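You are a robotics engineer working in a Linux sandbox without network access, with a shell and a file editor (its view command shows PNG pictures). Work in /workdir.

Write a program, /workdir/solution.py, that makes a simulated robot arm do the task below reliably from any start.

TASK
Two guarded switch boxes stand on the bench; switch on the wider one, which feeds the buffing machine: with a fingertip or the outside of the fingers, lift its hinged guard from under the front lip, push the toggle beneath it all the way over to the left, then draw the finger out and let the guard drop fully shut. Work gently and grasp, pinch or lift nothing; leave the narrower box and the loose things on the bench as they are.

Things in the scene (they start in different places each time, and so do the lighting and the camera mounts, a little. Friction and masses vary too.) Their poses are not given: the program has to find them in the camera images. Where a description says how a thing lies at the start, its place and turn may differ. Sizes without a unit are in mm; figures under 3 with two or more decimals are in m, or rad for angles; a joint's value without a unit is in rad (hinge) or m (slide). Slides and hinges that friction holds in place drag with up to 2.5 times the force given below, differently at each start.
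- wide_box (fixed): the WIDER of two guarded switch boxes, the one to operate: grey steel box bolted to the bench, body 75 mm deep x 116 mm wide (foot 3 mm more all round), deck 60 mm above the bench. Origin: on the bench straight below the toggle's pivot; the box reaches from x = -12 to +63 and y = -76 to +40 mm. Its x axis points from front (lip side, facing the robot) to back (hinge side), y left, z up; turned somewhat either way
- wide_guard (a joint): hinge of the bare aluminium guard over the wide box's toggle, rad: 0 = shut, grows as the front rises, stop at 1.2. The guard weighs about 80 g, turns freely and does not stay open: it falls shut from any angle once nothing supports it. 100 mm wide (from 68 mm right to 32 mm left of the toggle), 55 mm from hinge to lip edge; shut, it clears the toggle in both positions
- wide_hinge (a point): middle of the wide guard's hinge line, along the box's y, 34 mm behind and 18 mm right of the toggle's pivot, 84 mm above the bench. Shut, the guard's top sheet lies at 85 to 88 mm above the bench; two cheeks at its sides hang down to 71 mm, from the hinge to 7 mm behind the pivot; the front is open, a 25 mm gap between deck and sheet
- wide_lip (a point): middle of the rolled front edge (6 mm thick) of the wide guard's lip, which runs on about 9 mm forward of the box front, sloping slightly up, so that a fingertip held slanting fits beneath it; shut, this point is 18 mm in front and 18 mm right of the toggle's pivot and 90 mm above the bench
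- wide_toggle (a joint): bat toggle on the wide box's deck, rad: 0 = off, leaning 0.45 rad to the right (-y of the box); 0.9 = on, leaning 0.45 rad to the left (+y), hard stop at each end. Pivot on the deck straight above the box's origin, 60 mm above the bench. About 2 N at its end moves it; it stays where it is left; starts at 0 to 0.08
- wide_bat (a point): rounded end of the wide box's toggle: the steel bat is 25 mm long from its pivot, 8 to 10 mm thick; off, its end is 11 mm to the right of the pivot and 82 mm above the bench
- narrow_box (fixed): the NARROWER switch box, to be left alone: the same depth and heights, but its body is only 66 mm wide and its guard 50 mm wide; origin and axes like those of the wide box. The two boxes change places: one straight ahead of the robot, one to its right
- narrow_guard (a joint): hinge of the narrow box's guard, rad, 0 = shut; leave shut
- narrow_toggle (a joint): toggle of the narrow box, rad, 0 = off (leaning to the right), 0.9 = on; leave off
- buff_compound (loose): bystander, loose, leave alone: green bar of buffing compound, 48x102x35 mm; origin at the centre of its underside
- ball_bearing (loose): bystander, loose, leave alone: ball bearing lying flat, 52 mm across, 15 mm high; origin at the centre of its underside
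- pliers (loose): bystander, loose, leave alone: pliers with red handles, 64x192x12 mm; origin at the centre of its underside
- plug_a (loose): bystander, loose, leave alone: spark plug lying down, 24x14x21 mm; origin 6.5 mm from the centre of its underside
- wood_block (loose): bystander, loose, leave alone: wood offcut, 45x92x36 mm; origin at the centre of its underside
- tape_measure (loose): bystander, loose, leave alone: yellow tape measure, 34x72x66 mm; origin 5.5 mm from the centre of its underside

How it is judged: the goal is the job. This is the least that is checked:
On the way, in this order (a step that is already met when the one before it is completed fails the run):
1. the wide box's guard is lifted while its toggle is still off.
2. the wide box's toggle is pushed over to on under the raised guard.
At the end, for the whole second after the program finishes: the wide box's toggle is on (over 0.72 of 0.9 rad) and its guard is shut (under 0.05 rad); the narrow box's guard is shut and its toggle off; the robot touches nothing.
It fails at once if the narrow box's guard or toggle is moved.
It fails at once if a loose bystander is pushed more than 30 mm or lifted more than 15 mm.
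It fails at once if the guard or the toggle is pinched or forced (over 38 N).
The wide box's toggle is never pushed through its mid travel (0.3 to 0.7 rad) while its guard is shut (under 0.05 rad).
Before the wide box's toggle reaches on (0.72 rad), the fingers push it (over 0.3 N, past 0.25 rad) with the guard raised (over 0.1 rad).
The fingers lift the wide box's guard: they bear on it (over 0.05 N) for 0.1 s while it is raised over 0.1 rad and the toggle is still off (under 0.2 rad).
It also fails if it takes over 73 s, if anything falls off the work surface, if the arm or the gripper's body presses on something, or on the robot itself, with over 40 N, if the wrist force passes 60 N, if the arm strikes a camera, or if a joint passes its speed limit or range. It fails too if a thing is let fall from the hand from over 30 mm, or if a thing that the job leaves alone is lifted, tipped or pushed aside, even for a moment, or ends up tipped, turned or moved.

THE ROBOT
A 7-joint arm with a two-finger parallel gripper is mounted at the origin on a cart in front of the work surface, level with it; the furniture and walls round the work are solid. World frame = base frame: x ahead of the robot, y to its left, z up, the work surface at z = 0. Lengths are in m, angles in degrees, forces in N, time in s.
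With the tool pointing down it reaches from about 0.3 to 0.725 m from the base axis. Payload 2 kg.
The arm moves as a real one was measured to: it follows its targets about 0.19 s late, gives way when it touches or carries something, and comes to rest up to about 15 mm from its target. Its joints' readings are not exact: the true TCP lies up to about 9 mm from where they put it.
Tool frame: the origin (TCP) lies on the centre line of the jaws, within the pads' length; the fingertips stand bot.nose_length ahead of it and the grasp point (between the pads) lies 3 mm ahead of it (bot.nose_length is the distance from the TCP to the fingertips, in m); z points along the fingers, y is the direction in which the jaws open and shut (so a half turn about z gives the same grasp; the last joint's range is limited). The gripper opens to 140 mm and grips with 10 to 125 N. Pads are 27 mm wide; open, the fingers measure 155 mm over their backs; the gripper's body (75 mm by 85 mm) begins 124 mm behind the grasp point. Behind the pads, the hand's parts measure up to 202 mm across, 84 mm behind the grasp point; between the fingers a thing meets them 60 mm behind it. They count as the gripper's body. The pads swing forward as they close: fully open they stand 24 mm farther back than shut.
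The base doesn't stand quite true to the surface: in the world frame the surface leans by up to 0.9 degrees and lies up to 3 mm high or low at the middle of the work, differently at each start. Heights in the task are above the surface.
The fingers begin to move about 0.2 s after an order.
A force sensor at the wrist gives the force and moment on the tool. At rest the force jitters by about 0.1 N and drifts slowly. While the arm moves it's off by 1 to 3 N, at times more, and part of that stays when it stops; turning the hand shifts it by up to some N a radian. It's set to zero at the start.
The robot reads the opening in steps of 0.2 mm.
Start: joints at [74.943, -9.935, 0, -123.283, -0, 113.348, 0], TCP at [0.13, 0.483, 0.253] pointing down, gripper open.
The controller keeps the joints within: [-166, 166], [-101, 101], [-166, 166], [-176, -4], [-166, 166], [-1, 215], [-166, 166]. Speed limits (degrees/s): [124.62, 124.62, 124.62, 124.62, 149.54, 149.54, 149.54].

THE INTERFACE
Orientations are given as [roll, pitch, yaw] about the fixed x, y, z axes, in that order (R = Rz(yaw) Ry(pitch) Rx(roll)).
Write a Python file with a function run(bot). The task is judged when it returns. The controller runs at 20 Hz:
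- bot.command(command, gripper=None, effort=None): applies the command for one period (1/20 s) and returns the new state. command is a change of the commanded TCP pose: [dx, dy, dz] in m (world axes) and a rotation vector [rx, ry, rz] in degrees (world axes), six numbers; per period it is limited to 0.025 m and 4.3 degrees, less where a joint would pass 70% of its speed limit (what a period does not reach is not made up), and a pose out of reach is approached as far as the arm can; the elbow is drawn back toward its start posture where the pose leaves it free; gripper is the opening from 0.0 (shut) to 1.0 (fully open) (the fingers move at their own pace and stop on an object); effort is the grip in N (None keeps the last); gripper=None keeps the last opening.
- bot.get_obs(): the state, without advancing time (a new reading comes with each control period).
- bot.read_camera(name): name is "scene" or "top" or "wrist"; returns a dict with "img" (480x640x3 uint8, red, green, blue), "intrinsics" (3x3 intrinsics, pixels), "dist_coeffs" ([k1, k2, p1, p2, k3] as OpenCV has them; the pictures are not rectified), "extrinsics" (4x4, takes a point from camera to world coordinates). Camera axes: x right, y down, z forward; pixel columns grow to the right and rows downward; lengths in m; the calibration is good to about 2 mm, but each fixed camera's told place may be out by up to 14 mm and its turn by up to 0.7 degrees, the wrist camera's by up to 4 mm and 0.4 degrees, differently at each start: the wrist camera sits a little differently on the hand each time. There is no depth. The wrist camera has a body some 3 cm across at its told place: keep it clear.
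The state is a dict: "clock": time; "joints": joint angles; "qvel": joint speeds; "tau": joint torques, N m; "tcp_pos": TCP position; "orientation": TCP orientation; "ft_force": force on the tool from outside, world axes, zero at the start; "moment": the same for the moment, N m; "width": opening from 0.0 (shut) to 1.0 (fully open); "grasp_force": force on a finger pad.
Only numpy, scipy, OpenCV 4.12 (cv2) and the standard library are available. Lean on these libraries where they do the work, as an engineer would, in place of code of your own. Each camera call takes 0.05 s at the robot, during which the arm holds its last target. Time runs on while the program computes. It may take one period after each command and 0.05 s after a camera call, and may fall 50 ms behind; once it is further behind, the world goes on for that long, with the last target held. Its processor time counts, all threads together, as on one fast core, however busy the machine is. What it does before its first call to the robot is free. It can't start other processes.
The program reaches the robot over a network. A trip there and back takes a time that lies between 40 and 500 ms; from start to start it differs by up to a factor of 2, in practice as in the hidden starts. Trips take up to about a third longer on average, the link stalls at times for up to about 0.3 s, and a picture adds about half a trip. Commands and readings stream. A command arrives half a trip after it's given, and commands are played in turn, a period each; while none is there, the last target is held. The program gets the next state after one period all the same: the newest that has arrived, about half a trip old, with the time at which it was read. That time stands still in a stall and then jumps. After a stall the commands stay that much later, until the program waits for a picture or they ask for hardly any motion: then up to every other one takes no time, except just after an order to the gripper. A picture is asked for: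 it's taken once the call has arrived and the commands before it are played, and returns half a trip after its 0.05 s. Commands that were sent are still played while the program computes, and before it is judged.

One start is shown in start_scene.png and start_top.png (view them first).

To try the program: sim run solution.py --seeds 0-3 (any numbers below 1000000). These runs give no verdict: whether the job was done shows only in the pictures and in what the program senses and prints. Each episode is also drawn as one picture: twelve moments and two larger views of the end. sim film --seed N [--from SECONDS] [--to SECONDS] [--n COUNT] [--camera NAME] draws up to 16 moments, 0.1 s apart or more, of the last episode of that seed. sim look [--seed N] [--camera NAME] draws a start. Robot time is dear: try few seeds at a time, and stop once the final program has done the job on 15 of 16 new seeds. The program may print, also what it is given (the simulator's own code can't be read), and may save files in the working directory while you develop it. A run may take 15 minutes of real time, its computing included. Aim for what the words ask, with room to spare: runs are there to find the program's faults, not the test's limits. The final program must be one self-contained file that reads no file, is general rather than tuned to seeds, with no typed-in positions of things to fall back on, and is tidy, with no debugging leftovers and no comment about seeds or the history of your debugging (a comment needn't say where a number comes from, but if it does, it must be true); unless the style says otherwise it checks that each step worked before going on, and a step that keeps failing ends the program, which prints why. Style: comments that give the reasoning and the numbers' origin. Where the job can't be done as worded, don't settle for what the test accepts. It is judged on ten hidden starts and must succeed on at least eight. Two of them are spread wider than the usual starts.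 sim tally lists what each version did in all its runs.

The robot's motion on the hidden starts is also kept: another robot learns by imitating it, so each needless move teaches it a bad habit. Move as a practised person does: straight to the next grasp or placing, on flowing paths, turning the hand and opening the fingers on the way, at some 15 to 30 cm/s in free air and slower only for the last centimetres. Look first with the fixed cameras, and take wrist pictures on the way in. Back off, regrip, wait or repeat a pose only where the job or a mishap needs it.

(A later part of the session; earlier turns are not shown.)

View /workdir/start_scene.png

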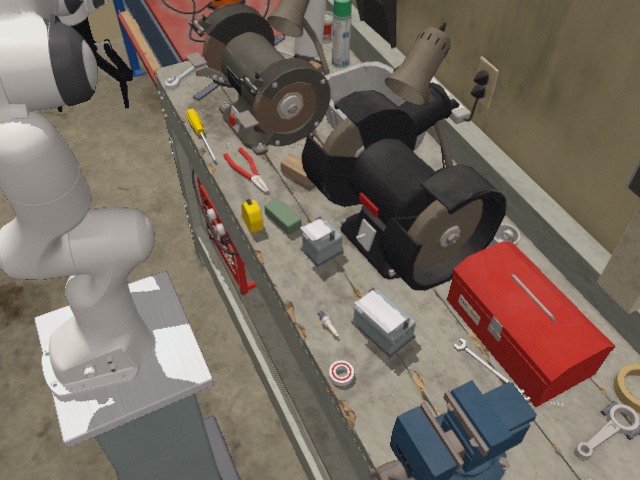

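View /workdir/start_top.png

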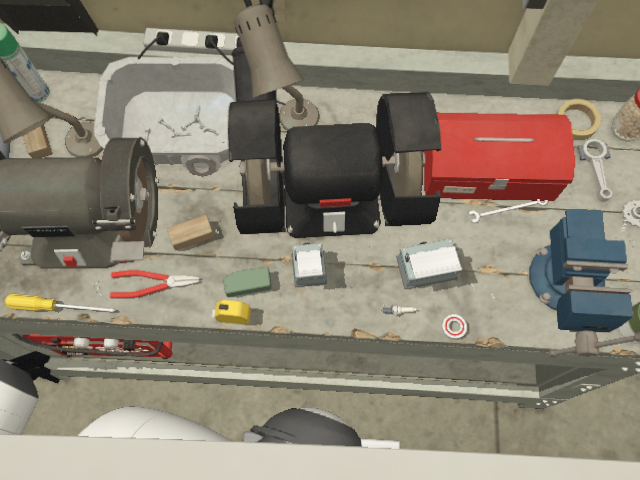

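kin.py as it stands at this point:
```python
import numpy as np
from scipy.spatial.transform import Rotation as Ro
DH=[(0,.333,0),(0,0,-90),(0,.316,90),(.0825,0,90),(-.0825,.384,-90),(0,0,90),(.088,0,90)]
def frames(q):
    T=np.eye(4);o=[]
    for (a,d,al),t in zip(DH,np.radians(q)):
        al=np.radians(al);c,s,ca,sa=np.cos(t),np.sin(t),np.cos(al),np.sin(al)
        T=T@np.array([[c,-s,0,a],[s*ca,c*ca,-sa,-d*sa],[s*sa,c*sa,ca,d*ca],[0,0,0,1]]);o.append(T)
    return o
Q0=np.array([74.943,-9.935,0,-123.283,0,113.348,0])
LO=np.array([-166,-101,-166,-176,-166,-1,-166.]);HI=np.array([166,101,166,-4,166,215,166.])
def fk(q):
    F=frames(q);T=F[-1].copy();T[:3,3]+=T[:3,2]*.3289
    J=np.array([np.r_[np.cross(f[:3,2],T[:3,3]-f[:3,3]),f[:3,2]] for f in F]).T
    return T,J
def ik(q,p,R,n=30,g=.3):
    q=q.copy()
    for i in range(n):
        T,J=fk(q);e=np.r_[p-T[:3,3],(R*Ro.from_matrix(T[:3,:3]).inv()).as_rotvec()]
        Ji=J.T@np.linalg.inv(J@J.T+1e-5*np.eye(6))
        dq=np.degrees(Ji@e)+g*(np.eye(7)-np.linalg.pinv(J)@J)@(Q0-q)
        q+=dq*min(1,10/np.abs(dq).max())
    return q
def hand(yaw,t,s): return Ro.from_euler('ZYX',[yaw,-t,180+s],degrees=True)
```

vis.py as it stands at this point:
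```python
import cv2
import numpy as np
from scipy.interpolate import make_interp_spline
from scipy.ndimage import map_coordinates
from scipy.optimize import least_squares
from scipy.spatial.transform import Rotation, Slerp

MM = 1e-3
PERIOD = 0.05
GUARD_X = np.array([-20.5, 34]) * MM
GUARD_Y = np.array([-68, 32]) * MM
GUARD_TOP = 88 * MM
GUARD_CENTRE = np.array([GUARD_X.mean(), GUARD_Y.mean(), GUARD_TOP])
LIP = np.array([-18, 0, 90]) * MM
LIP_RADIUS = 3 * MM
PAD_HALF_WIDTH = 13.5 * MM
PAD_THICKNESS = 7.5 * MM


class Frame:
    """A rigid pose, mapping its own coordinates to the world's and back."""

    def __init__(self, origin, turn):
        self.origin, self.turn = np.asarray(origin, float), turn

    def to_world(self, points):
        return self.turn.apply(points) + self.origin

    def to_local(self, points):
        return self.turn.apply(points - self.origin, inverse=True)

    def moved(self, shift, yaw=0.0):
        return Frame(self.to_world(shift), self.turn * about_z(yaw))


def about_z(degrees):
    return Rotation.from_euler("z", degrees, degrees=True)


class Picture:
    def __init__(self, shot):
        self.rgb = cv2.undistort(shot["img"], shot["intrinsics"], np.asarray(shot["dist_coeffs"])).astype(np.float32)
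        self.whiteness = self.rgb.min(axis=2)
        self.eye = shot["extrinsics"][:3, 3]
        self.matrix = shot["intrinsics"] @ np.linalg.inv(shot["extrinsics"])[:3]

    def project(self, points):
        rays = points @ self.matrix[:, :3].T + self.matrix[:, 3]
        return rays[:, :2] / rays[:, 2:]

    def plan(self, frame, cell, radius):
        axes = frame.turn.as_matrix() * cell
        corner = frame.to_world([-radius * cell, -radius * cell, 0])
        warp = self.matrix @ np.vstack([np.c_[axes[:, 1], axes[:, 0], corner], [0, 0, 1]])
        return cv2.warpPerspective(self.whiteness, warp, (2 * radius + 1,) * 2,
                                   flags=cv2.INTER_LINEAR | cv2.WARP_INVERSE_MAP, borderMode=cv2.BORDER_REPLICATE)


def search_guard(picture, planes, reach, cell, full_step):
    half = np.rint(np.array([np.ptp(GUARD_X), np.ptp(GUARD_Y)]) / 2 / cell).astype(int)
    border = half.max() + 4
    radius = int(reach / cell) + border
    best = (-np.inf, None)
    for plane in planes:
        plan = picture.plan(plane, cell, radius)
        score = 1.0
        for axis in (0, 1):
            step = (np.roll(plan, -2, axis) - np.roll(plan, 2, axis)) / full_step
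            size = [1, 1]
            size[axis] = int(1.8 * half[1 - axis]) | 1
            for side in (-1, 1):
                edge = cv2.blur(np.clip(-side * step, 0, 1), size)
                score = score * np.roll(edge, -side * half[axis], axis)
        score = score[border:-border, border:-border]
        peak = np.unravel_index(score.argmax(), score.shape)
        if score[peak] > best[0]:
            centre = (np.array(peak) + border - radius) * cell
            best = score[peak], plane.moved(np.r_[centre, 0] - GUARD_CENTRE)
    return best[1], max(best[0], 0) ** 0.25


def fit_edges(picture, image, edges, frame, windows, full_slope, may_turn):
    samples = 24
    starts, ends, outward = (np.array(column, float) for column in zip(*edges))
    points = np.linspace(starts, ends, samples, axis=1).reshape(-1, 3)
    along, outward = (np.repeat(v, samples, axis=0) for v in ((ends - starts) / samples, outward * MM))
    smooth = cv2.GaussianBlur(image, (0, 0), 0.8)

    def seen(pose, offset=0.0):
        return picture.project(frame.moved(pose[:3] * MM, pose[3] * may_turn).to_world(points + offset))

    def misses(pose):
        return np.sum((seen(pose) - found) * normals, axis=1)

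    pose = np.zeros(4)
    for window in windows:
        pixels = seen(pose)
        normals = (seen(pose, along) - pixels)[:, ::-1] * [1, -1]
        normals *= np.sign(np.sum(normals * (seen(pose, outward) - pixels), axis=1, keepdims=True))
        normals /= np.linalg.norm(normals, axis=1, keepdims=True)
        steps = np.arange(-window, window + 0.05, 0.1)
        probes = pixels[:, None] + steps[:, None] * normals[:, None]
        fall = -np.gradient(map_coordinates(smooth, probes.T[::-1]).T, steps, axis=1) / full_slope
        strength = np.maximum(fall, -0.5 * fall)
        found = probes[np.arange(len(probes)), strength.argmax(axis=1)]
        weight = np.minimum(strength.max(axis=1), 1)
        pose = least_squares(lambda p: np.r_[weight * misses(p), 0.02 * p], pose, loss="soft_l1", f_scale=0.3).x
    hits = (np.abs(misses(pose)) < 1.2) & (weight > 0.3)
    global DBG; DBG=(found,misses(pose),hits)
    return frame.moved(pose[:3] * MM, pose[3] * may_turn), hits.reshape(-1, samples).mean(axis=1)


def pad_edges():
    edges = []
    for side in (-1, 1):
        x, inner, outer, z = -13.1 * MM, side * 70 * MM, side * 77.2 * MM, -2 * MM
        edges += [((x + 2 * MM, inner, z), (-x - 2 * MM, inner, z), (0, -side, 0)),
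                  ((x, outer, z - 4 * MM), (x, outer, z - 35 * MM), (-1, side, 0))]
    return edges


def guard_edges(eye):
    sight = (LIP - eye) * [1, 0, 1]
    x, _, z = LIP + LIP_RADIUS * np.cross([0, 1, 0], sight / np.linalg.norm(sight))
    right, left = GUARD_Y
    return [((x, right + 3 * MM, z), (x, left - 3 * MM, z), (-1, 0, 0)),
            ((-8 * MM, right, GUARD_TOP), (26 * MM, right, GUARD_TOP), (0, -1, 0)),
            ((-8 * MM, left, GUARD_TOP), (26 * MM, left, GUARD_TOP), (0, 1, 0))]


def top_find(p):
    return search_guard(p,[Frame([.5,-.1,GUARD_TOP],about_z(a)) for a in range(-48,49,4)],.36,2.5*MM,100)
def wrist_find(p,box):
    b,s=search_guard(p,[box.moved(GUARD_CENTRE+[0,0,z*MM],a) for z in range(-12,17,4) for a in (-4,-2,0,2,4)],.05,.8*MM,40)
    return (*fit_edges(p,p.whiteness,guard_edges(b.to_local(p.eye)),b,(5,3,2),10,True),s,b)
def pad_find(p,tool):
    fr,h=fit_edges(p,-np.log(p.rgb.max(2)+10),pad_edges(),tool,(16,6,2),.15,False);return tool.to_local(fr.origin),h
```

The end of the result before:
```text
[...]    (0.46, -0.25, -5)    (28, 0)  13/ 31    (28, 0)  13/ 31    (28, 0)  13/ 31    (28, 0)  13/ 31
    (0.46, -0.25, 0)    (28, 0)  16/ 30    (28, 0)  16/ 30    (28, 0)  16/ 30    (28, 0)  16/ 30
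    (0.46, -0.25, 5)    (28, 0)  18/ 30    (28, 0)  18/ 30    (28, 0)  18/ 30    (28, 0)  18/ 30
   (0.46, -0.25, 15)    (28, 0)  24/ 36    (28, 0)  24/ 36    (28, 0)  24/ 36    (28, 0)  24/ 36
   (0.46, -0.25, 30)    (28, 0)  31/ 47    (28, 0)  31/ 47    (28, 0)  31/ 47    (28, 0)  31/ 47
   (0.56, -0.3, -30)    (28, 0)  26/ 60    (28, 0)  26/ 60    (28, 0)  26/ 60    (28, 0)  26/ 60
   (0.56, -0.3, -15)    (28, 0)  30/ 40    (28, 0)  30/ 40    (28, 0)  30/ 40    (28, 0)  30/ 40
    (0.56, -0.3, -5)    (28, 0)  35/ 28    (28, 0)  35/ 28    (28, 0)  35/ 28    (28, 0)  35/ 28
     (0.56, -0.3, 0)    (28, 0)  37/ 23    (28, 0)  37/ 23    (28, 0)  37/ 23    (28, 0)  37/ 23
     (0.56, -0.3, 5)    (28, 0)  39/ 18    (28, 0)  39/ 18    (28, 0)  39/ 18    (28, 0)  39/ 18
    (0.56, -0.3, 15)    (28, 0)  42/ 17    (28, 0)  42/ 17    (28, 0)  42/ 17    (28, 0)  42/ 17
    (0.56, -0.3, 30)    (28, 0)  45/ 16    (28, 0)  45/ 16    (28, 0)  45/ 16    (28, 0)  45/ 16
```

```bash
cd /workdir; cat > mot.py <<'E'


class Failure(Exception):
    pass


def path(waypoints, start_speed=0.0, end_speed=0.0):
    points, speeds = (np.array(column, float) for column in zip(*waypoints))
    knots = np.r_[0, np.cumsum(np.linalg.norm(np.diff(points, axis=0), axis=1))]
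    fine = np.linspace(0, knots[-1], 400)
    curve = PchipInterpolator(knots, points)(fine)
    lengths = np.linalg.norm(np.diff(curve, axis=0), axis=1)
    done = np.r_[0, np.cumsum(lengths)]
    speed = np.minimum.reduce([np.interp(fine, knots, speeds),
                               np.sqrt(start_speed ** 2 + 2 * 0.5 * done),
                               np.sqrt(end_speed ** 2 + 2 * 0.5 * (done[-1] - done))])
    times = np.r_[0, np.cumsum(2 * lengths / (speed[1:] + speed[:-1]))]
    ticks = np.linspace(0, times[-1], int(np.ceil(times[-1] / PERIOD)) + 1)[1:]
    return make_interp_spline(times, curve, k=1)(ticks), np.interp(ticks, times, done / done[-1])


class Arm:
    def __init__(self, bot, tip_offset):
        self.bot, self.tip_offset = bot, tip_offset
        self.state = bot.get_obs()
        self.turn = tool_frame(self.state).turn
        self.goal = self.tip
        self.trim = np.zeros(3)
        self.sent = [self.goal] * 40
        self.lag = 10

    @property
    def tip(self):
        return tool_frame(self.state).to_world(self.tip_offset)

    def step(self, goal, turn=None):
        turn = self.turn if turn is None else turn
        target = goal + self.trim
        shift = target - self.sent[-1] - turn.apply(self.tip_offset) + self.turn.apply(self.tip_offset)
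        spin = (turn * self.turn.inv()).as_rotvec(degrees=True)
        self.state = self.bot.command(np.r_[shift, spin], gripper=0.0, effort=20)
        self.goal, self.turn = goal, turn
        self.sent.append(target)

    def retrim(self, free=np.eye(3)):
        ages = np.linspace(max(self.lag - 2, 0), self.lag + 3, 21)
        shortfall = make_interp_spline(np.arange(40), self.sent[:-41:-1], k=1)(ages) - self.tip
        change = min(shortfall - self.trim, key=np.linalg.norm)
        self.trim = np.clip(self.trim + 0.2 * free @ change, -15 * MM, 15 * MM)

    def travel(self, goal, turn):
        azimuth = np.mean([np.arctan2(p[1], p[0]) for p in (self.goal, goal)])
        via = [0.45 * np.cos(azimuth), 0.45 * np.sin(azimuth), (self.goal[2] + goal[2]) / 2]
        turning = Slerp([0, 1], Rotation.concatenate([self.turn, turn]))
        lags = []
        for point, share in zip(*path([(self.goal, 0.29), (via, 0.29), (goal, 0.29)])):
            self.step(point, turning(share))
            if share > 0.5:
                lags.append(np.linalg.norm(np.array(self.sent[:-31:-1]) - self.tip, axis=1).argmin())
        self.lag = int(np.median(lags))

    def follow(self, waypoints, **ends):
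        for point in path([(self.goal, waypoints[0][1])] + waypoints, **ends)[0]:
            self.step(point)
            self.retrim()

    def look(self):
        picture = Picture(self.bot.read_camera("wrist"))
        self.state = self.bot.get_obs()
        self.sent += [self.sent[-1]] * (self.lag - 2)
        return picture


def tool_frame(state):
    return Frame(state["tcp_pos"], Rotation.from_euler("xyz", state["orientation"], degrees=True))


def attitude(slant, lean):
    return Rotation.from_euler("YX", [-slant, 180 + lean], degrees=True)


def choose_attitude(box):
    tip = box.to_world(np.array([-45, -40, 62]) * MM)

    def room(slant, lean):
        wrist = tip - (box.turn * attitude(slant, lean)).apply([0, 0, 0.351])
        return np.linalg.norm(wrist - [0, 0, 0.333])

    for slant, lean in [(28, a) for a in range(0, 31, 5)] + [(a, 30) for a in range(26, 17, -2)]:
        lean = max(lean, -lean, key=lambda a: room(slant, a))
        if room(slant, lean) > 0.33:
            break
    return slant, lean
E
sed -i 's/import make_interp_spline/import PchipInterpolator, make_interp_spline/' vis.py
cat > log.py <<'E'

import pickle,time
class Log:
    def __init__(s,bot): s.bot=bot;s.L=[];s.pics=[];s.nose_length=bot.nose_length;s.arm=None;s.x={};s.tag=''
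    def get_obs(s): return s.bot.get_obs()
    def command(s,*a,**k):
        o=s.bot.command(*a,**k);A=s.arm
        s.L.append((s.tag,o,A.goal.copy(),A.trim.copy()));return o
    def read_camera(s,n):
        c=s.bot.read_camera(n);s.pics.append((n,c,s.bot.get_obs(),len(s.L)));return c
    def save(s): pickle.dump(dict(L=s.L,pics=s.pics,**s.x),open('/workdir/d/r_%d.pkl'%(time.time()*1000),'wb'))
E
cat > exmain.py <<'E'

def run(bot):
    bot=Log(bot)
    try: go(bot)
    finally: bot.save()
def go(bot):
    np.set_printoptions(precision=2,suppress=True)
    top=Picture(bot.read_camera('top'));w=Picture(bot.read_camera('wrist'))
    dl,h=pad_find(w,tool_frame(bot.get_obs()));box,sc=top_find(top);print('pad',dl*1000,h,'top',sc,box.origin)
    arm=bot.arm=Arm(bot,dl+[0,0,bot.nose_length])
    t,s=choose_attitude(box);A=attitude(t,s);d=A.apply([0,0,1]);n=A.apply([1,0,0])
    so=np.array([-28,-22+.7*72*d[1]/d[2],160])*MM
    arm.travel(box.to_world(so),box.turn*A);print(t,s,'lag',arm.lag)
    box,h,sc,_=wrist_find(arm.look(),box);print(box.origin,box.turn.as_rotvec(degrees=True),h,sc)
    bot.x.update(O=box.origin,yaw=box.turn.as_rotvec(degrees=True)[2],off=arm.tip_offset,t=t,s=s)
    if min(h)<.5 or sc<.5: return
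    y=-37+4*s/30
    F=lambda x,y,z,v:(box.to_world(np.array([x,y,z])*MM-13.1*MM*n),v)
    e=A.apply([0,-7.5,0]);zf=74+(16+e[0])*np.tan(np.radians(t))-e[2]
    bot.tag='in'
    arm.follow([F(-38,y,100,.15),F(-30,y,71,.08),F(-16,y,67,.04),F(-9,y,73,.035),F(0,y,86,.035),F(9,y,88,.035),F(16,y,zf,.03)])
    def hold(k):
        for i in range(k): arm.step(arm.goal);arm.retrim()
    bot.tag='hold';hold(25);arm.look();f0=arm.state['ft_force'];g=arm.goal
    bot.tag='touch'
    for i in range(110):
        arm.step(arm.goal-[0,0,.25*MM])
        if arm.state['ft_force'][2]-f0[2]>5: break
    bot.tag='up';arm.follow([(g,.02)]);hold(25);f0=arm.state['ft_force']
    bot.tag='push';ey=box.turn.apply([0,1,0])
    for i in range(130):
        arm.step(arm.goal+ey*(1.2 if i<22 else .4)*MM);arm.retrim(np.eye(3)-np.outer(ey,ey))
        if (arm.state['ft_force']-f0)@ey<-12: break
    bot.tag='on';arm.look()
    bot.tag='back';arm.follow([F(16,-30,zf,.03)]);hold(10);arm.look()
    bot.tag='out';arm.follow([F(-10,-30,80,.05),F(-32,-30,82,.08),F(-40,-30,105,.15),F(-35,so[1]/MM,165,.2)]);arm.look()
E
cat vis.py mot.py log.py exmain.py > ex2.py; rm d/r_* 2>/dev/null; sim run ex2.py --seeds 0-2
cat > plot.py <<'E'
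import pickle,glob,sys,cv2,numpy as np
from scipy.spatial.transform import Rotation as Ro
np.set_printoptions(precision=1,suppress=True,linewidth=200)
def load(f):
    d=pickle.load(open(f,'rb'));B=Ro.from_euler('z',d['yaw'],degrees=True);L=d['L']
    R=Ro.from_euler('xyz',[l[1]['orientation'] for l in L],degrees=True)
    d['tip']=B.inv().apply(np.array([l[1]['tcp_pos'] for l in L])+R.apply(d['off'])-d['O'])*1000
    d['goal']=B.inv().apply(np.array([l[2] for l in L])-d['O'])*1000;d['trim']=B.inv().apply([l[3] for l in L])*1000
    d['f']=B.inv().apply([l[1]['ft_force'] for l in L]);d['tag']=np.array([l[0] for l in L]);d['q']=np.array([l[1]['joints'] for l in L])
    d['low']=np.min([B.inv().apply(R.apply([x,y,0]))[:,2] for x in(-13.1,13.1) for y in(-7.2,7.2)],0)+d['tip'][:,2]
    d['R']=B.inv()*R
    d['clock']=np.array([l[1]['clock'] for l in L]);return d
def panel(series,lo,hi,title,tags,W=900,H=230,grid=10):
    im=np.full((H,W,3),255,'u1');n=len(series[0][0])
    for v in np.arange(np.ceil(lo/grid)*grid,hi,grid):
        y=int((hi-v)/(hi-lo)*H);cv2.line(im,(0,y),(W,y),(225,225,225));cv2.putText(im,'%g'%v,(0,y),0,.35,(0,0,0))
    for i in range(1,n):
        if tags[i]!=tags[i-1]: x=int(i/n*W);cv2.line(im,(x,0),(x,H),(150,150,150));cv2.putText(im,tags[i],(x,H-4),0,.4,(0,0,0))
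    for s,c,th in series: cv2.polylines(im,[np.c_[np.arange(n)/n*W,(hi-s)/(hi-lo)*H].astype('i4')],False,c,th,cv2.LINE_AA)
    cv2.putText(im,title,(30,12),0,.45,(0,0,0));return im
C=[(0,0,220),(0,160,0),(220,0,0)]
if __name__=='__main__':
    rows=[]
    for f in sorted(glob.glob('d/r_*'))[int(sys.argv[1]):int(sys.argv[2]) if len(sys.argv)>2 else None]:
        d=load(f);i0=np.argmax(d['tag']!='');S=slice(i0,None);tg=d['tag'][S];f0=d['f'][i0]
        a=panel([(d[k][S,j]-(j==2)*60,C[j],th) for k,th in(('tip',2),('goal',1)) for j in range(3)],-55,40,'t%d s%d tip x,y,z-60 n=%d'%(d['t'],d['s'],len(tg)),tg,H=330)
        b=panel([(d['f'][S,j]-f0[j],C[j],2) for j in range(3)]+[(d['trim'][S,j],C[j],1) for j in range(3)],-22,16,'force(thick) trim',tg,grid=5,H=330)
        rows.append(np.hstack([a,b]))
    cv2.imwrite('d/m.png',np.vstack(rows))
E
python3 plot.py 0
python3 - <<'E'
import pickle,glob,cv2,numpy as np
cv2.imwrite('/workdir/d/m2.png',np.vstack([np.hstack([cv2.resize(p[1]['img'][160:360,220:460,::-1],None,fx=2,fy=2,interpolation=cv2.INTER_CUBIC) for p in pickle.load(open(f,'rb'))['pics'][3:7]]) for f in sorted(glob.glob('/workdir/d/r_*'))]))
E
```

View /workdir/d/m.png

View /workdir/d/m2.png

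```text
seed 0: ran (26.9 s, 0.24 s of it while the program computed)
  peaks (forces smoothed over 0.04 s; joint_speed as a share of its limit): {'wrist_N': 26.93, 'joint_speed': 0.28}
  printed:
    pad [ 1.38 -0.86 -2.01] [1. 1. 1. 1.] top 0.8338004 [0.47 0.07 0.  ]
    28 -25 lag 11
    [0.47 0.06 0.01] [ 0.    0.   -2.16] [0.83 1.   0.96] 0.90034354
seed 1: ran (6.92 s, 0.34 s of it while the program computed)
  peaks (forces smoothed over 0.04 s; joint_speed as a share of its limit): {'wrist_N': 1.09, 'joint_speed': 0.25}
  printed:
    pad [ 0.81  2.73 -1.59] [1. 1. 1. 1.] top 0.7404642 [ 0.51 -0.25  0.  ]
    28 0 lag 11
    [ 0.53 -0.28  0.  ] [ 0.    0.   10.25] [1.   1.   0.29] 0.66109574
seed 2: ran (21.96 s, 0.23 s of it while the program computed)
  peaks (forces smoothed over 0.04 s; joint_speed as a share of its limit): {'wrist_N': 46.64, 'joint_speed': 0.33}
  printed:
    pad [ 2.14 -0.59 -0.62] [1. 1. 1. 1.] top 0.7703607 [ 0.48 -0.01  0.  ]
    28 30 lag 10
    [ 0.47 -0.01 -0.  ] [ 0.    0.   -2.71] [1. 1. 1.] 0.9766261
seed 0 drawn, picture: /workdir/pics/film_7_0.png
seed 1 drawn, picture: /workdir/pics/film_7_1.png
seed 2 drawn, picture: /workdir/pics/film_7_2.png
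3 run
Traceback (most recent call last):
  File "<stdin>", line 2, in <module>
ValueError: need at least one array to concatenate
```

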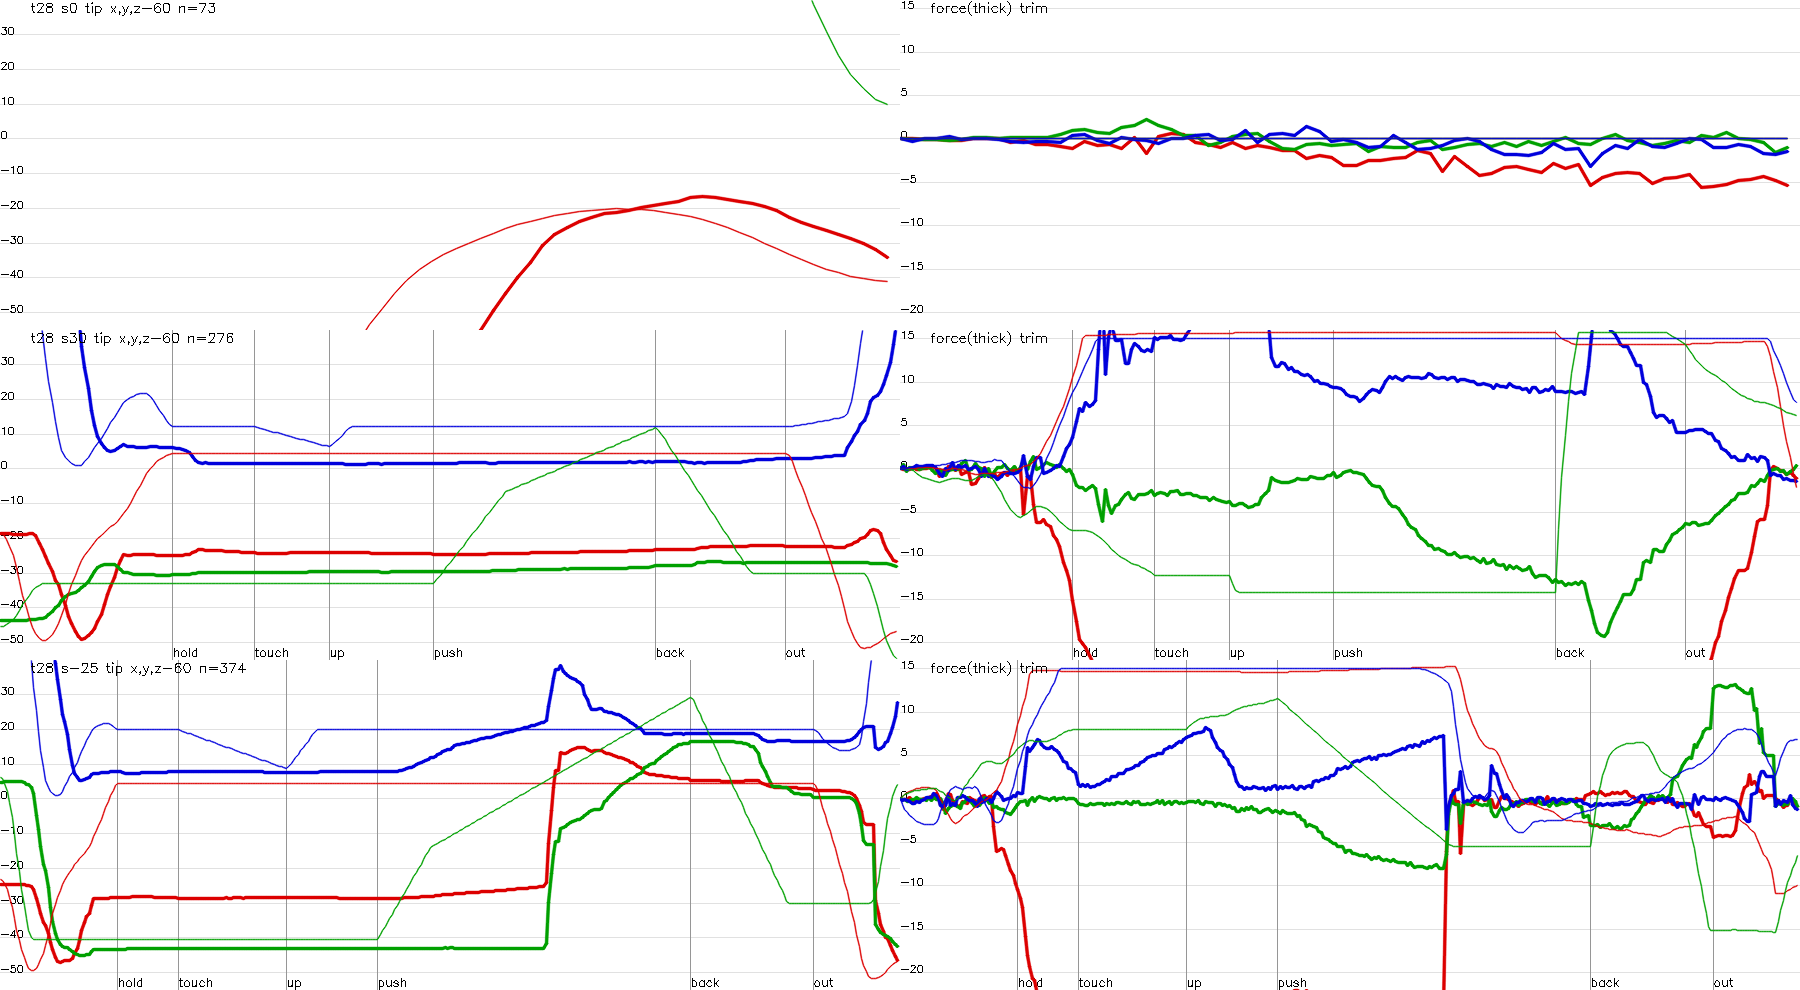

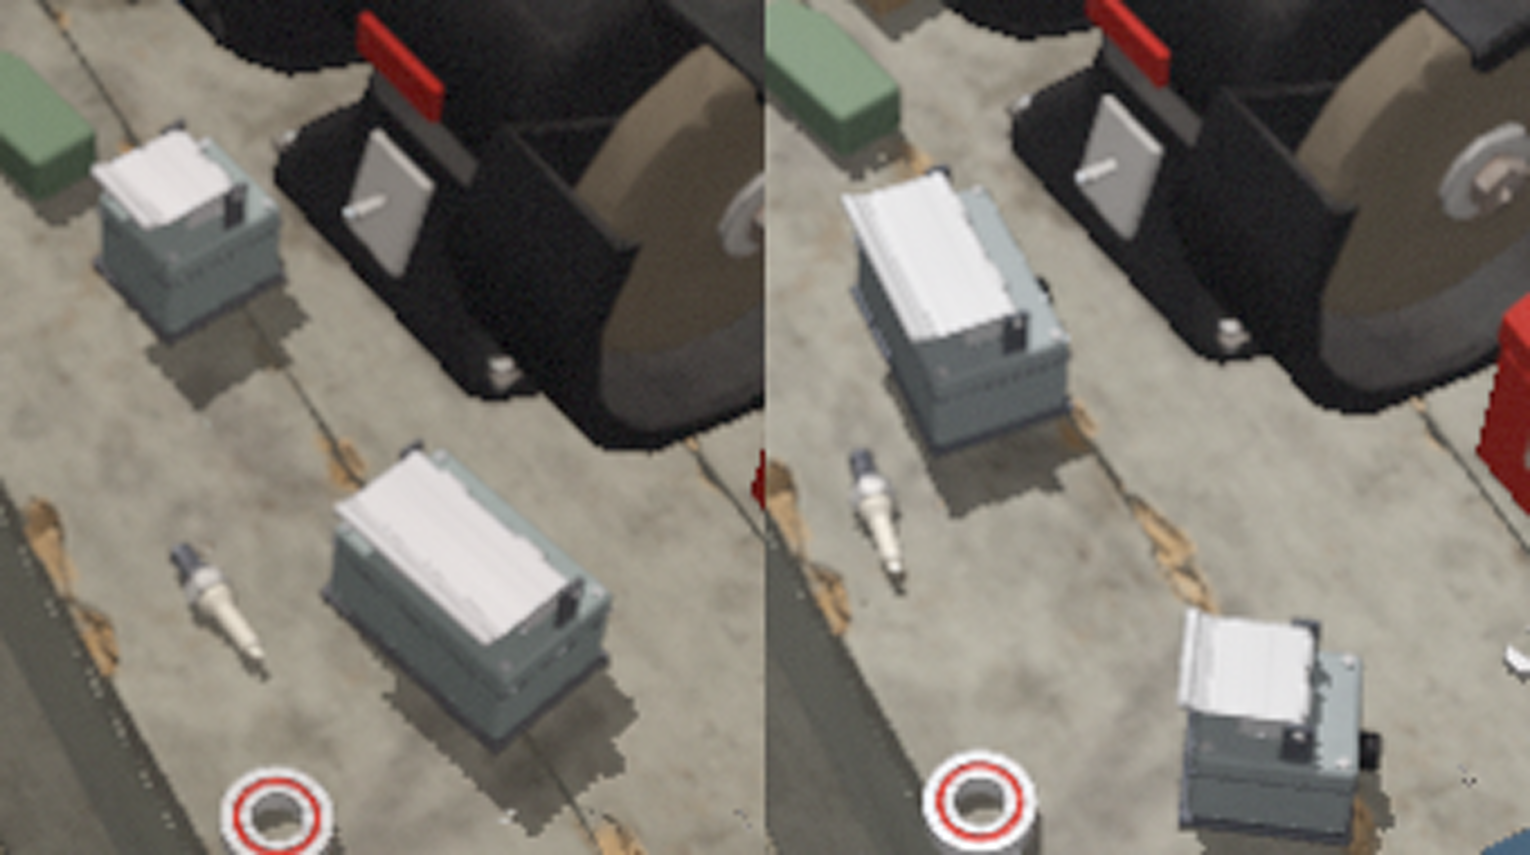

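```bash
cd /workdir; cat > t10.py <<'E'
from plot import *
from kin import fk
from vis import *
import vis
ims=[]
for f in sorted(glob.glob('d/r_*')):
    d=load(f);print(d['t'],d['s'])
    top=Picture(d['pics'][0][1]);c=Picture(d['pics'][2][1]);wrist_find(c,top_find(top)[0])
    u0,v0,u1,v1=220,160,460,340;im=cv2.resize(c.rgb.astype('u1')[v0:v1,u0:u1,::-1],None,fx=2.6,fy=2.6,interpolation=cv2.INTER_CUBIC)
    for p,h in zip(vis.DBG[0],vis.DBG[2]): cv2.circle(im,tuple(((p-[u0,v0]+.5)*2.6).astype(int)),1,(0,200,0) if h else (0,0,255),-1)
    ims.append(im)
    if len(d['tag'])<100: continue
    i0=np.argmax(d['tag']=='in');f0=d['f'][i0+5:i0+25].mean(0);cmd=d['goal']+d['trim']
    for i in list(range(i0+20,i0+60,2))+list(range(i0+60,len(cmd),12)):
        e=d['tip'][i]-cmd[i-11];F=d['f'][i]-f0;R=d['R'][i].inv();J=fk(d['q'][i])[1]
        K=J.T@np.diag([750]*3+[15]*3)@J
        print(i-i0,d['tag'][i],'tip',d['tip'][i],'e',e,'F',F,'| tool e',R.apply(e),'F',R.apply(F))
cv2.imwrite('d/m.png',np.hstack(ims))
E
python3 t10.py
```

View /workdir/d/m.png

```text
28 0
28 30
20 in tip [-39.3 -36.7 131.9] e [3.6 0.8 4.1] F [-0.1  0.9  0.3] | tool e [ 5.1 -1.7 -1.3] F [ 0.  -0.9  0.2]
22 in tip [-44.4 -35.8 120.4] e [ 2.9 -0.2  6.4] F [-1.6 -0.  -0.1] | tool e [ 5.6 -2.1 -3.8] F [-1.4 -0.3 -0.6]
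24 in tip [-48.4 -35.1 106.2] e [ 1.1 -0.6  6.7] F [-0.8  0.2 -0.2] | tool e [ 4.1 -2.3 -4.9] F [-0.8 -0.2 -0.1]
26 in tip [-48.7 -33.5  89.1] e [0.2 0.7 3.4] F [ 0.4 -0.9 -0. ] | tool e [ 1.8 -2.1 -2.2] F [ 0.4  0.8 -0.2]
28 in tip [-47.1 -30.9  76.8] e [-0.9  3.2  2.3] F [-0.7 -0.7 -0.9] | tool e [ 0.2 -4.  -0.5] F [-1.1  0.9  0. ]
30 in tip [-43.9 -28.5  69.3] e [-1.8  5.8  2.9] F [-0.7  0.1 -1.4] | tool e [-0.3 -6.7 -0.1] F [-1.3  0.4  0.8]
32 in tip [-39.1 -27.5  66.1] e [-2.8  6.9  2.9] F [-0.1  0.5 -0.6] | tool e [-1.2 -7.8  0.2] F [-0.4 -0.2  0.7]
34 in tip [-33.9 -27.5  65.1] e [-2.6  6.7  3.1] F [ 0.1 -0.2 -0.7] | tool e [-1.  -7.8 -0.1] F [-0.2  0.5  0.5]
36 in tip [-28.5 -28.   65.8] e [-1.4  5.7  4. ] F [ 0.1 -0.3 -0.6] | tool e [ 0.5 -7.  -0.8] F [-0.2  0.6  0.3]
38 in tip [-24.7 -29.9  66.9] e [-0.6  3.8  2.7] F [-4.9  1.   1.4] | tool e [ 0.7 -4.6 -0.4] F [-3.7 -2.5 -2.6]
40 in tip [-25.  -30.   66.3] e [-3.2  4.4 -0.8] F [-0.6  0.8 -1.4] | tool e [-3.3 -4.2  1.5] F [-1.2 -0.2  1.3]
42 in tip [-24.6 -30.4  66.2] e [-5.1  5.4 -3.5] F [-5.9 -0.1  1.2] | tool e [-6.2 -4.2  3.3] F [-4.7 -1.7 -3.3]
44 in tip [-24.7 -30.5  66.2] e [-7.   6.7 -5.6] F [-5.6  0.5 -0.6] | tool e [-8.8 -4.8  4.8] F [-5.2 -1.3 -1.5]
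46 in tip [-24.7 -30.5  66.4] e [-8.8  7.6 -7.6] F [-6.4  0.5 -0.3] | tool e [-11.3  -5.2   6.1] F [-5.8 -1.7 -2.1]
48 in tip [-24.8 -30.5  66.3] e [-10.8   8.   -9.5] F [-7.8  0.2  0.2] | tool e [-14.   -5.    7.1] F [-6.9 -2.  -3.2]
50 in tip [-24.9 -30.6  66.1] e [-13.9   7.5 -11.6] F [-10.4  -0.    1.3] | tool e [-17.7  -4.3   7.3] F [-8.7 -2.8 -5.1]
52 in tip [-24.9 -30.6  66.1] e [-17.6   7.  -13. ] F [-12.5  -0.1   2.7] | tool e [-21.6  -4.1   6.7] F [-10.   -3.9  -7. ]
54 hold tip [-24.9 -30.5  66. ] e [-21.9   6.8 -15. ] F [-17.3  -1.9   5.3] | tool e [-26.3  -3.9   6.6] F [-13.1  -4.5 -11.7]
56 hold tip [-24.9 -30.5  65.7] e [-26.7   7.1 -17.1] F [-19.8  -2.1   6.4] | tool e [-31.5  -4.2   6.6] F [-15.   -5.4 -13.6]
58 hold tip [-24.5 -30.3  64.6] e [-30.3   7.9 -18.1] F [-21.2  -2.1   7. ] | tool e [-35.2  -5.2   6.6] F [-16.   -6.  -14.5]
60 hold tip [-23.6 -30.   62.5] e [-32.7   9.  -19.4] F [-22.1  -2.3   7.7] | tool e [-37.9  -6.    7.5] F [-16.6  -6.4 -15.4]
72 hold tip [-23.8 -29.9  61.6] e [-43.6  10.9 -25.5] F [-31.4  -3.6  14.3] | tool e [-50.2  -7.1  10.1] F [-22.6 -10.7 -24. ]
84 touch tip [-24.2 -29.8  61.6] e [-44.2  14.4 -25.5] F [-31.9  -2.6  14.8] | tool e [-50.6 -10.1  12.2] F [-22.9 -12.2 -23.9]
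96 touch tip [-24.1 -29.6  61.5] e [-44.2  15.6 -23.8] F [-33.8  -3.3  17.8] | tool e [-49.9 -11.9  11.4] F [-23.3 -13.6 -27.3]
108 up tip [-24.1 -29.4  61.4] e [-44.1  15.9 -21. ] F [-37.4  -4.4  22.4] | tool e [-48.7 -13.4   9.2] F [-24.5 -16.1 -32.6]
120 up tip [-24.4 -29.7  61.5] e [-44.5  17.6 -25.6] F [-28.9  -1.5  11.6] | tool e [-50.8 -13.   13.9] F [-21.5 -11.1 -19.7]
132 up tip [-24.5 -29.5  61.6] e [-44.6  17.7 -25.5] F [-27.4  -0.8   9.4] | tool e [-51.  -13.   13.7] F [-21.  -10.1 -17.1]
144 push tip [-24.6 -29.4  61.7] e [-44.7  17.8 -25.4] F [-27.5  -1.5   8.8] | tool e [-51.  -13.3  13.6] F [-21.5  -9.1 -17.1]
156 push tip [-24.3 -29.2  61.8] e [-44.5   3.7 -25.3] F [-31.4  -6.4  10.5] | tool e [-50.9  -1.1   6.1] F [-24.3  -6.3 -22.5]
168 push tip [-24.1 -28.8  61.9] e [-44.2  -8.8 -25.2] F [-31.7  -9.9  10.2] | tool e [-50.7   9.9  -0.4] F [-24.6  -2.7 -24.4]
180 push tip [-23.9 -28.7  61.9] e [-44.  -13.5 -25.2] F [-31.2 -10.9   9.6] | tool e [-50.4  14.1  -2.7] F [-24.3  -1.1 -24.3]
192 push tip [-23.7 -28.6  62. ] e [-43.8 -18.1 -25.1] F [-30.6 -11.6   9.1] | tool e [-50.2  18.3  -4.9] F [-24.    0.2 -24.1]
204 back tip [-23.3 -27.8  62.1] e [-43.4 -22.2 -25. ] F [-30.2 -13.4   8.7] | tool e [-49.7  22.1  -6.7] F [-23.7   2.3 -24.6]
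216 back tip [-22.7 -26.9  61.6] e [-41.8 -41.6 -25.5] F [-38.5 -19.3  19.5] | tool e [-48.   40.2 -14.6] F [-26.3   1.9 -39.2]
228 back tip [-22.4 -27.1  62. ] e [-41.1 -32.2 -25.1] F [-26.1 -10.8   9.8] | tool e [-47.4  31.7 -10. ] F [-19.3   0.9 -22.7]
240 back tip [-22.1 -26.9  63.1] e [-40.8 -14.6 -24.1] F [-22.6  -6.8   4.1] | tool e [-47.   15.5  -3.1] F [-18.6   0.1 -15. ]
252 out tip [-22.4 -26.9  63.3] e [-41.2 -11.2 -23.8] F [-17.3  -4.8   2.2] | tool e [-47.3  12.1  -1.8] F [-14.7  -0.1 -10.5]
264 out tip [-20.1 -27.   72.9] e [-12.3  -6.9 -16. ] F [-5.5 -1.2  1.3] | tool e [-18.   10.5   4.5] F [-4.3 -0.6 -3.8]
28 -25
20 in tip [-38.6 -25.4 117.7] e [ 3.5 -0.5 -4.4] F [ 0.7 -0.8  0.5] | tool e [ 1.1 -2.   5.1] F [0.9 0.7 0.3]
22 in tip [-43.4 -35.2 105. ] e [ 2.7 -1.7 -5.5] F [-0.1 -0.5 -0.3] | tool e [-0.  -1.2  6.2] F [-0.2  0.3  0.4]
24 in tip [-46.7 -40.6  94.5] e [ 1.5 -2.  -2.2] F [-0.8 -0.6  0.4] | tool e [0.4 0.6 3.2] F [-0.5  0.8 -0.4]
26 in tip [-46.9 -42.5  84.3] e [ 0.9 -3.3  1.7] F [-0.2 -0.1  0.6] | tool e [1.7 3.4 0.5] F [ 0.1  0.4 -0.5]
28 in tip [-46.4 -42.9  78.5] e [-0.3 -3.4  6. ] F [-0.4  0.4  0.2] | tool e [ 2.7  5.4 -3.4] F [-0.2 -0.2 -0.5]
30 in tip [-45.8 -44.   69.6] e [-2.5 -4.1  4.2] F [ 0.  -0.2  0. ] | tool e [-0.2  5.8 -2.6] F [0.  0.2 0.1]
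32 in tip [-43.1 -44.8  66.2] e [-5.  -4.5  2.8] F [-0.1 -0.1 -0.6] | tool e [-3.1  6.2 -2.2] F [-0.4 -0.1  0.5]
34 in tip [-38.  -45.1  65.3] e [-4.7 -4.6  2.8] F [ 0.4 -0.1 -0.1] | tool e [-2.8  6.3 -2. ] F [ 0.3 -0.1  0.3]
36 in tip [-33.9 -44.8  66. ] e [-5.2 -4.9  3.7] F [0.2 0.3 0.3] | tool e [-2.7  7.  -2.8] F [ 0.3 -0.2 -0.3]
38 in tip [-30.7 -44.   67.1] e [-5.4 -5.1  2.4] F [ 0.4  0.2 -0.2] | tool e [-3.5  6.7 -1.8] F [ 0.3 -0.4  0.2]
40 in tip [-28.6 -43.3  67.5] e [-6.  -5.2 -0.1] F [-5.9 -0.6  1.1] | tool e [-5.2  6.   0. ] F [-4.7  2.3 -3. ]
42 in tip [-28.6 -43.3  67.5] e [-8.7 -5.9 -3. ] F [-5.6 -0.9  0.5] | tool e [-8.9  6.2  1.5] F [-4.6  2.3 -2.3]
44 in tip [-28.6 -43.3  67.6] e [-10.9  -6.7  -5.2] F [-6.4 -1.2  0.2] | tool e [-11.8   6.5   2.8] F [-5.5  2.6 -2.2]
46 in tip [-28.5 -43.2  67.8] e [-12.8  -7.1  -7. ] F [-8.1 -1.4  0.3] | tool e [-14.3   6.7   3.7] F [-7.   3.3 -2.8]
48 in tip [-28.5 -43.3  68. ] e [-14.9  -7.2  -8.7] F [-9.6 -0.6  0.5] | tool e [-16.9   6.7   4.3] F [-8.3  3.  -3.9]
50 hold tip [-28.4 -43.3  67.9] e [-18.3  -7.1  -9.7] F [-11.4  -0.    0.9] | tool e [-20.4   7.1   3.8] F [-9.7  3.1 -5.2]
52 hold tip [-28.3 -43.2  67.5] e [-22.2  -6.9 -11. ] F [-15.7   0.1   3.9] | tool e [-24.4   7.3   3.3] F [-12.2   5.1  -9.3]
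54 hold tip [-28.2 -43.1  67.4] e [-26.9  -7.  -12.4] F [-19.2   0.2   5.7] | tool e [-29.3   8.    2.7] F [-14.5   6.6 -12.1]
56 hold tip [-28.2 -43.1  67.4] e [-32.2  -7.4 -13.8] F [-20.8   0.    6.5] | tool e [-34.5   9.1   2.1] F [-15.6   7.4 -13.2]
58 hold tip [-28.2 -43.1  67.4] e [-37.2  -7.9 -14.9] F [-23.2   0.6   7. ] | tool e [-39.5  10.4   1.4] F [-17.6   7.7 -14.8]
60 hold tip [-28.2 -43.1  67.5] e [-41.2  -8.5 -15.9] F [-23.9   0.3   6.1] | tool e [-43.5  11.5   1.3] F [-18.7   7.8 -14.1]
72 hold tip [-28.4 -43.1  67.8] e [-47.6  -9.5 -24. ] F [-23.8   0.4   3.4] | tool e [-52.6  10.7   6.7] F [-20.    6.7 -11.5]
84 touch tip [-28.5 -43.1  67.9] e [-47.7 -10.8 -27. ] F [-22.8  -0.2   2.1] | tool e [-53.9  10.6  10.2] F [-19.7   6.5  -9.7]
96 touch tip [-28.5 -43.1  67.8] e [-47.7 -10.8 -24.4] F [-23.2  -0.3   3.7] | tool e [-52.8  11.6   8. ] F [-19.4   7.3 -11.1]
108 touch tip [-28.5 -43.2  67.8] e [-47.6 -10.9 -21.4] F [-24.2  -0.2   5.4] | tool e [-51.5  12.7   5.6] F [-19.6   8.1 -12.9]
120 up tip [-28.5 -43.2  67.7] e [-47.6 -10.9 -18.5] F [-24.8   0.    7.4] | tool e [-50.3  13.8   3.2] F [-19.3   8.8 -14.9]
132 up tip [-28.5 -43.2  67.7] e [-47.6 -11.4 -17.4] F [-25.1  -0.2   6.2] | tool e [-49.8  14.6   2.5] F [-20.    8.5 -13.8]
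144 up tip [-28.5 -43.1  68. ] e [-47.6 -12.4 -27. ] F [-22.2  -0.6   1.6] | tool e [-53.7  11.9  10.9] F [-19.4   6.5  -8.8]
156 up tip [-28.5 -43.1  68. ] e [-47.6 -13.5 -27. ] F [-22.4  -1.1   1.8] | tool e [-53.6  13.   11.5] F [-19.4   7.1  -8.9]
168 push tip [-28.5 -43.   68.5] e [-47.5 -14.2 -26.4] F [-22.2  -2.1   1.4] | tool e [-53.2  13.8  11.5] F [-19.3   7.9  -8. ]
180 push tip [-28.  -42.9  71.9] e [-47.1 -25.6 -23.1] F [-22.4  -4.7   2.9] | tool e [-50.7  24.9  14.6] F [-18.7  11.   -7.8]
192 push tip [-27.1 -42.9  76. ] e [-46.3 -35.5 -19. ] F [-23.5  -6.2   4.8] | tool e [-47.6  34.9  16.8] F [-18.8  13.5  -8.8]
204 push tip [-26.6 -43.   77.8] e [-45.9 -37.4 -17.1] F [-23.8  -6.8   5.4] | tool e [-46.4  37.2  16.5] F [-18.7  14.4  -9. ]
216 push tip [-25.9 -43.   80.1] e [-45.3 -39.4 -14.8] F [-23.4  -7.4   6.3] | tool e [-44.7  39.6  16. ] F [-17.9  15.3  -9.3]
228 push tip [-12.8 -29.8  86.6] e [-32.3 -28.3  -8.3] F [-0.9 -1.5 -0.6] | tool e [-31.   29.7   8.3] F [-1.   1.2  0.9]
240 push tip [14.8 -5.9 93.8] e [-4.9 -6.6  1.5] F [-0.1 -0.2  0.4] | tool e [-3.3  7.7 -0.2] F [ 0.1  0.3 -0.2]
252 push tip [13.1 -0.3 85.1] e [ 1.8 -5.8  5.1] F [ 0.2 -0.9  0.8] | tool e [ 4.1  6.7 -0.7] F [ 0.6  1.  -0.1]
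264 push tip [ 9.8  6.5 81.2] e [ 3.1 -3.7  4. ] F [-0.5 -0.  -0.2] | tool e [ 4.7  4.2 -0.3] F [-0.5  0.  -0. ]
276 push tip [ 6.6 12.7 78.7] e [ 3.  -2.3  1.3] F [-0.4 -0.2  0.2] | tool e [3.3 1.9 1.2] F [-0.3  0.3 -0.2]
288 back tip [ 5.3 16.5 78.8] e [ 3.3 -3.3  1.1] F [ 1.  -2.7 -0.5] | tool e [3.6 2.7 1.9] F [0.7 2.  2. ]
300 back tip [ 5.2 16.6 78.8] e [ 3.8 -9.3 -0.1] F [ 0.8 -3.  -0.2] | tool e [3.5 7.5 5.7] F [0.7 2.5 1.8]
312 back tip [ 5.3 15.2 78.7] e [ 4.4 -0.4 -0.9] F [-0.3  0.8  0.1] | tool e [ 3.5 -1.   2.7] F [-0.2 -0.6 -0.6]
324 back tip [ 3.4  3.5 76.7] e [ 3.2  7.  -3.9] F [-0.5  3.4 -0.3] | tool e [ 0.7 -8.5  1.3] F [-0.7 -3.1 -1.5]
336 back tip [ 3.1  1.2 76.5] e [ 1.9 27.2 -6.6] F [-3.1  8.5  0.2] | tool e [ -2.5 -27.4  -5.2] F [-3.  -6.9 -4.9]
348 out tip [ 2.4  0.5 76.6] e [ 0.7 45.6 -8.4] F [-2.  13.2 -0.5] | tool e [ -5.  -45.  -10.1] F [ -2.4 -11.9  -5.4]
360 out tip [ -7.5 -13.   80.7] e [13.9 32.1 -1.2] F [0.6 5.3 2.9] | tool e [ 10.6 -32.9  -5.5] F [ 1.7 -4.1 -4.1]
372 out tip [-45.3 -41.9  83.8] e [ 13.    3.4 -13.9] F [-0.6 -0.  -0.9] | tool e [  4.9 -11.1  15. ] F [-1.  -0.2  0.4]
```

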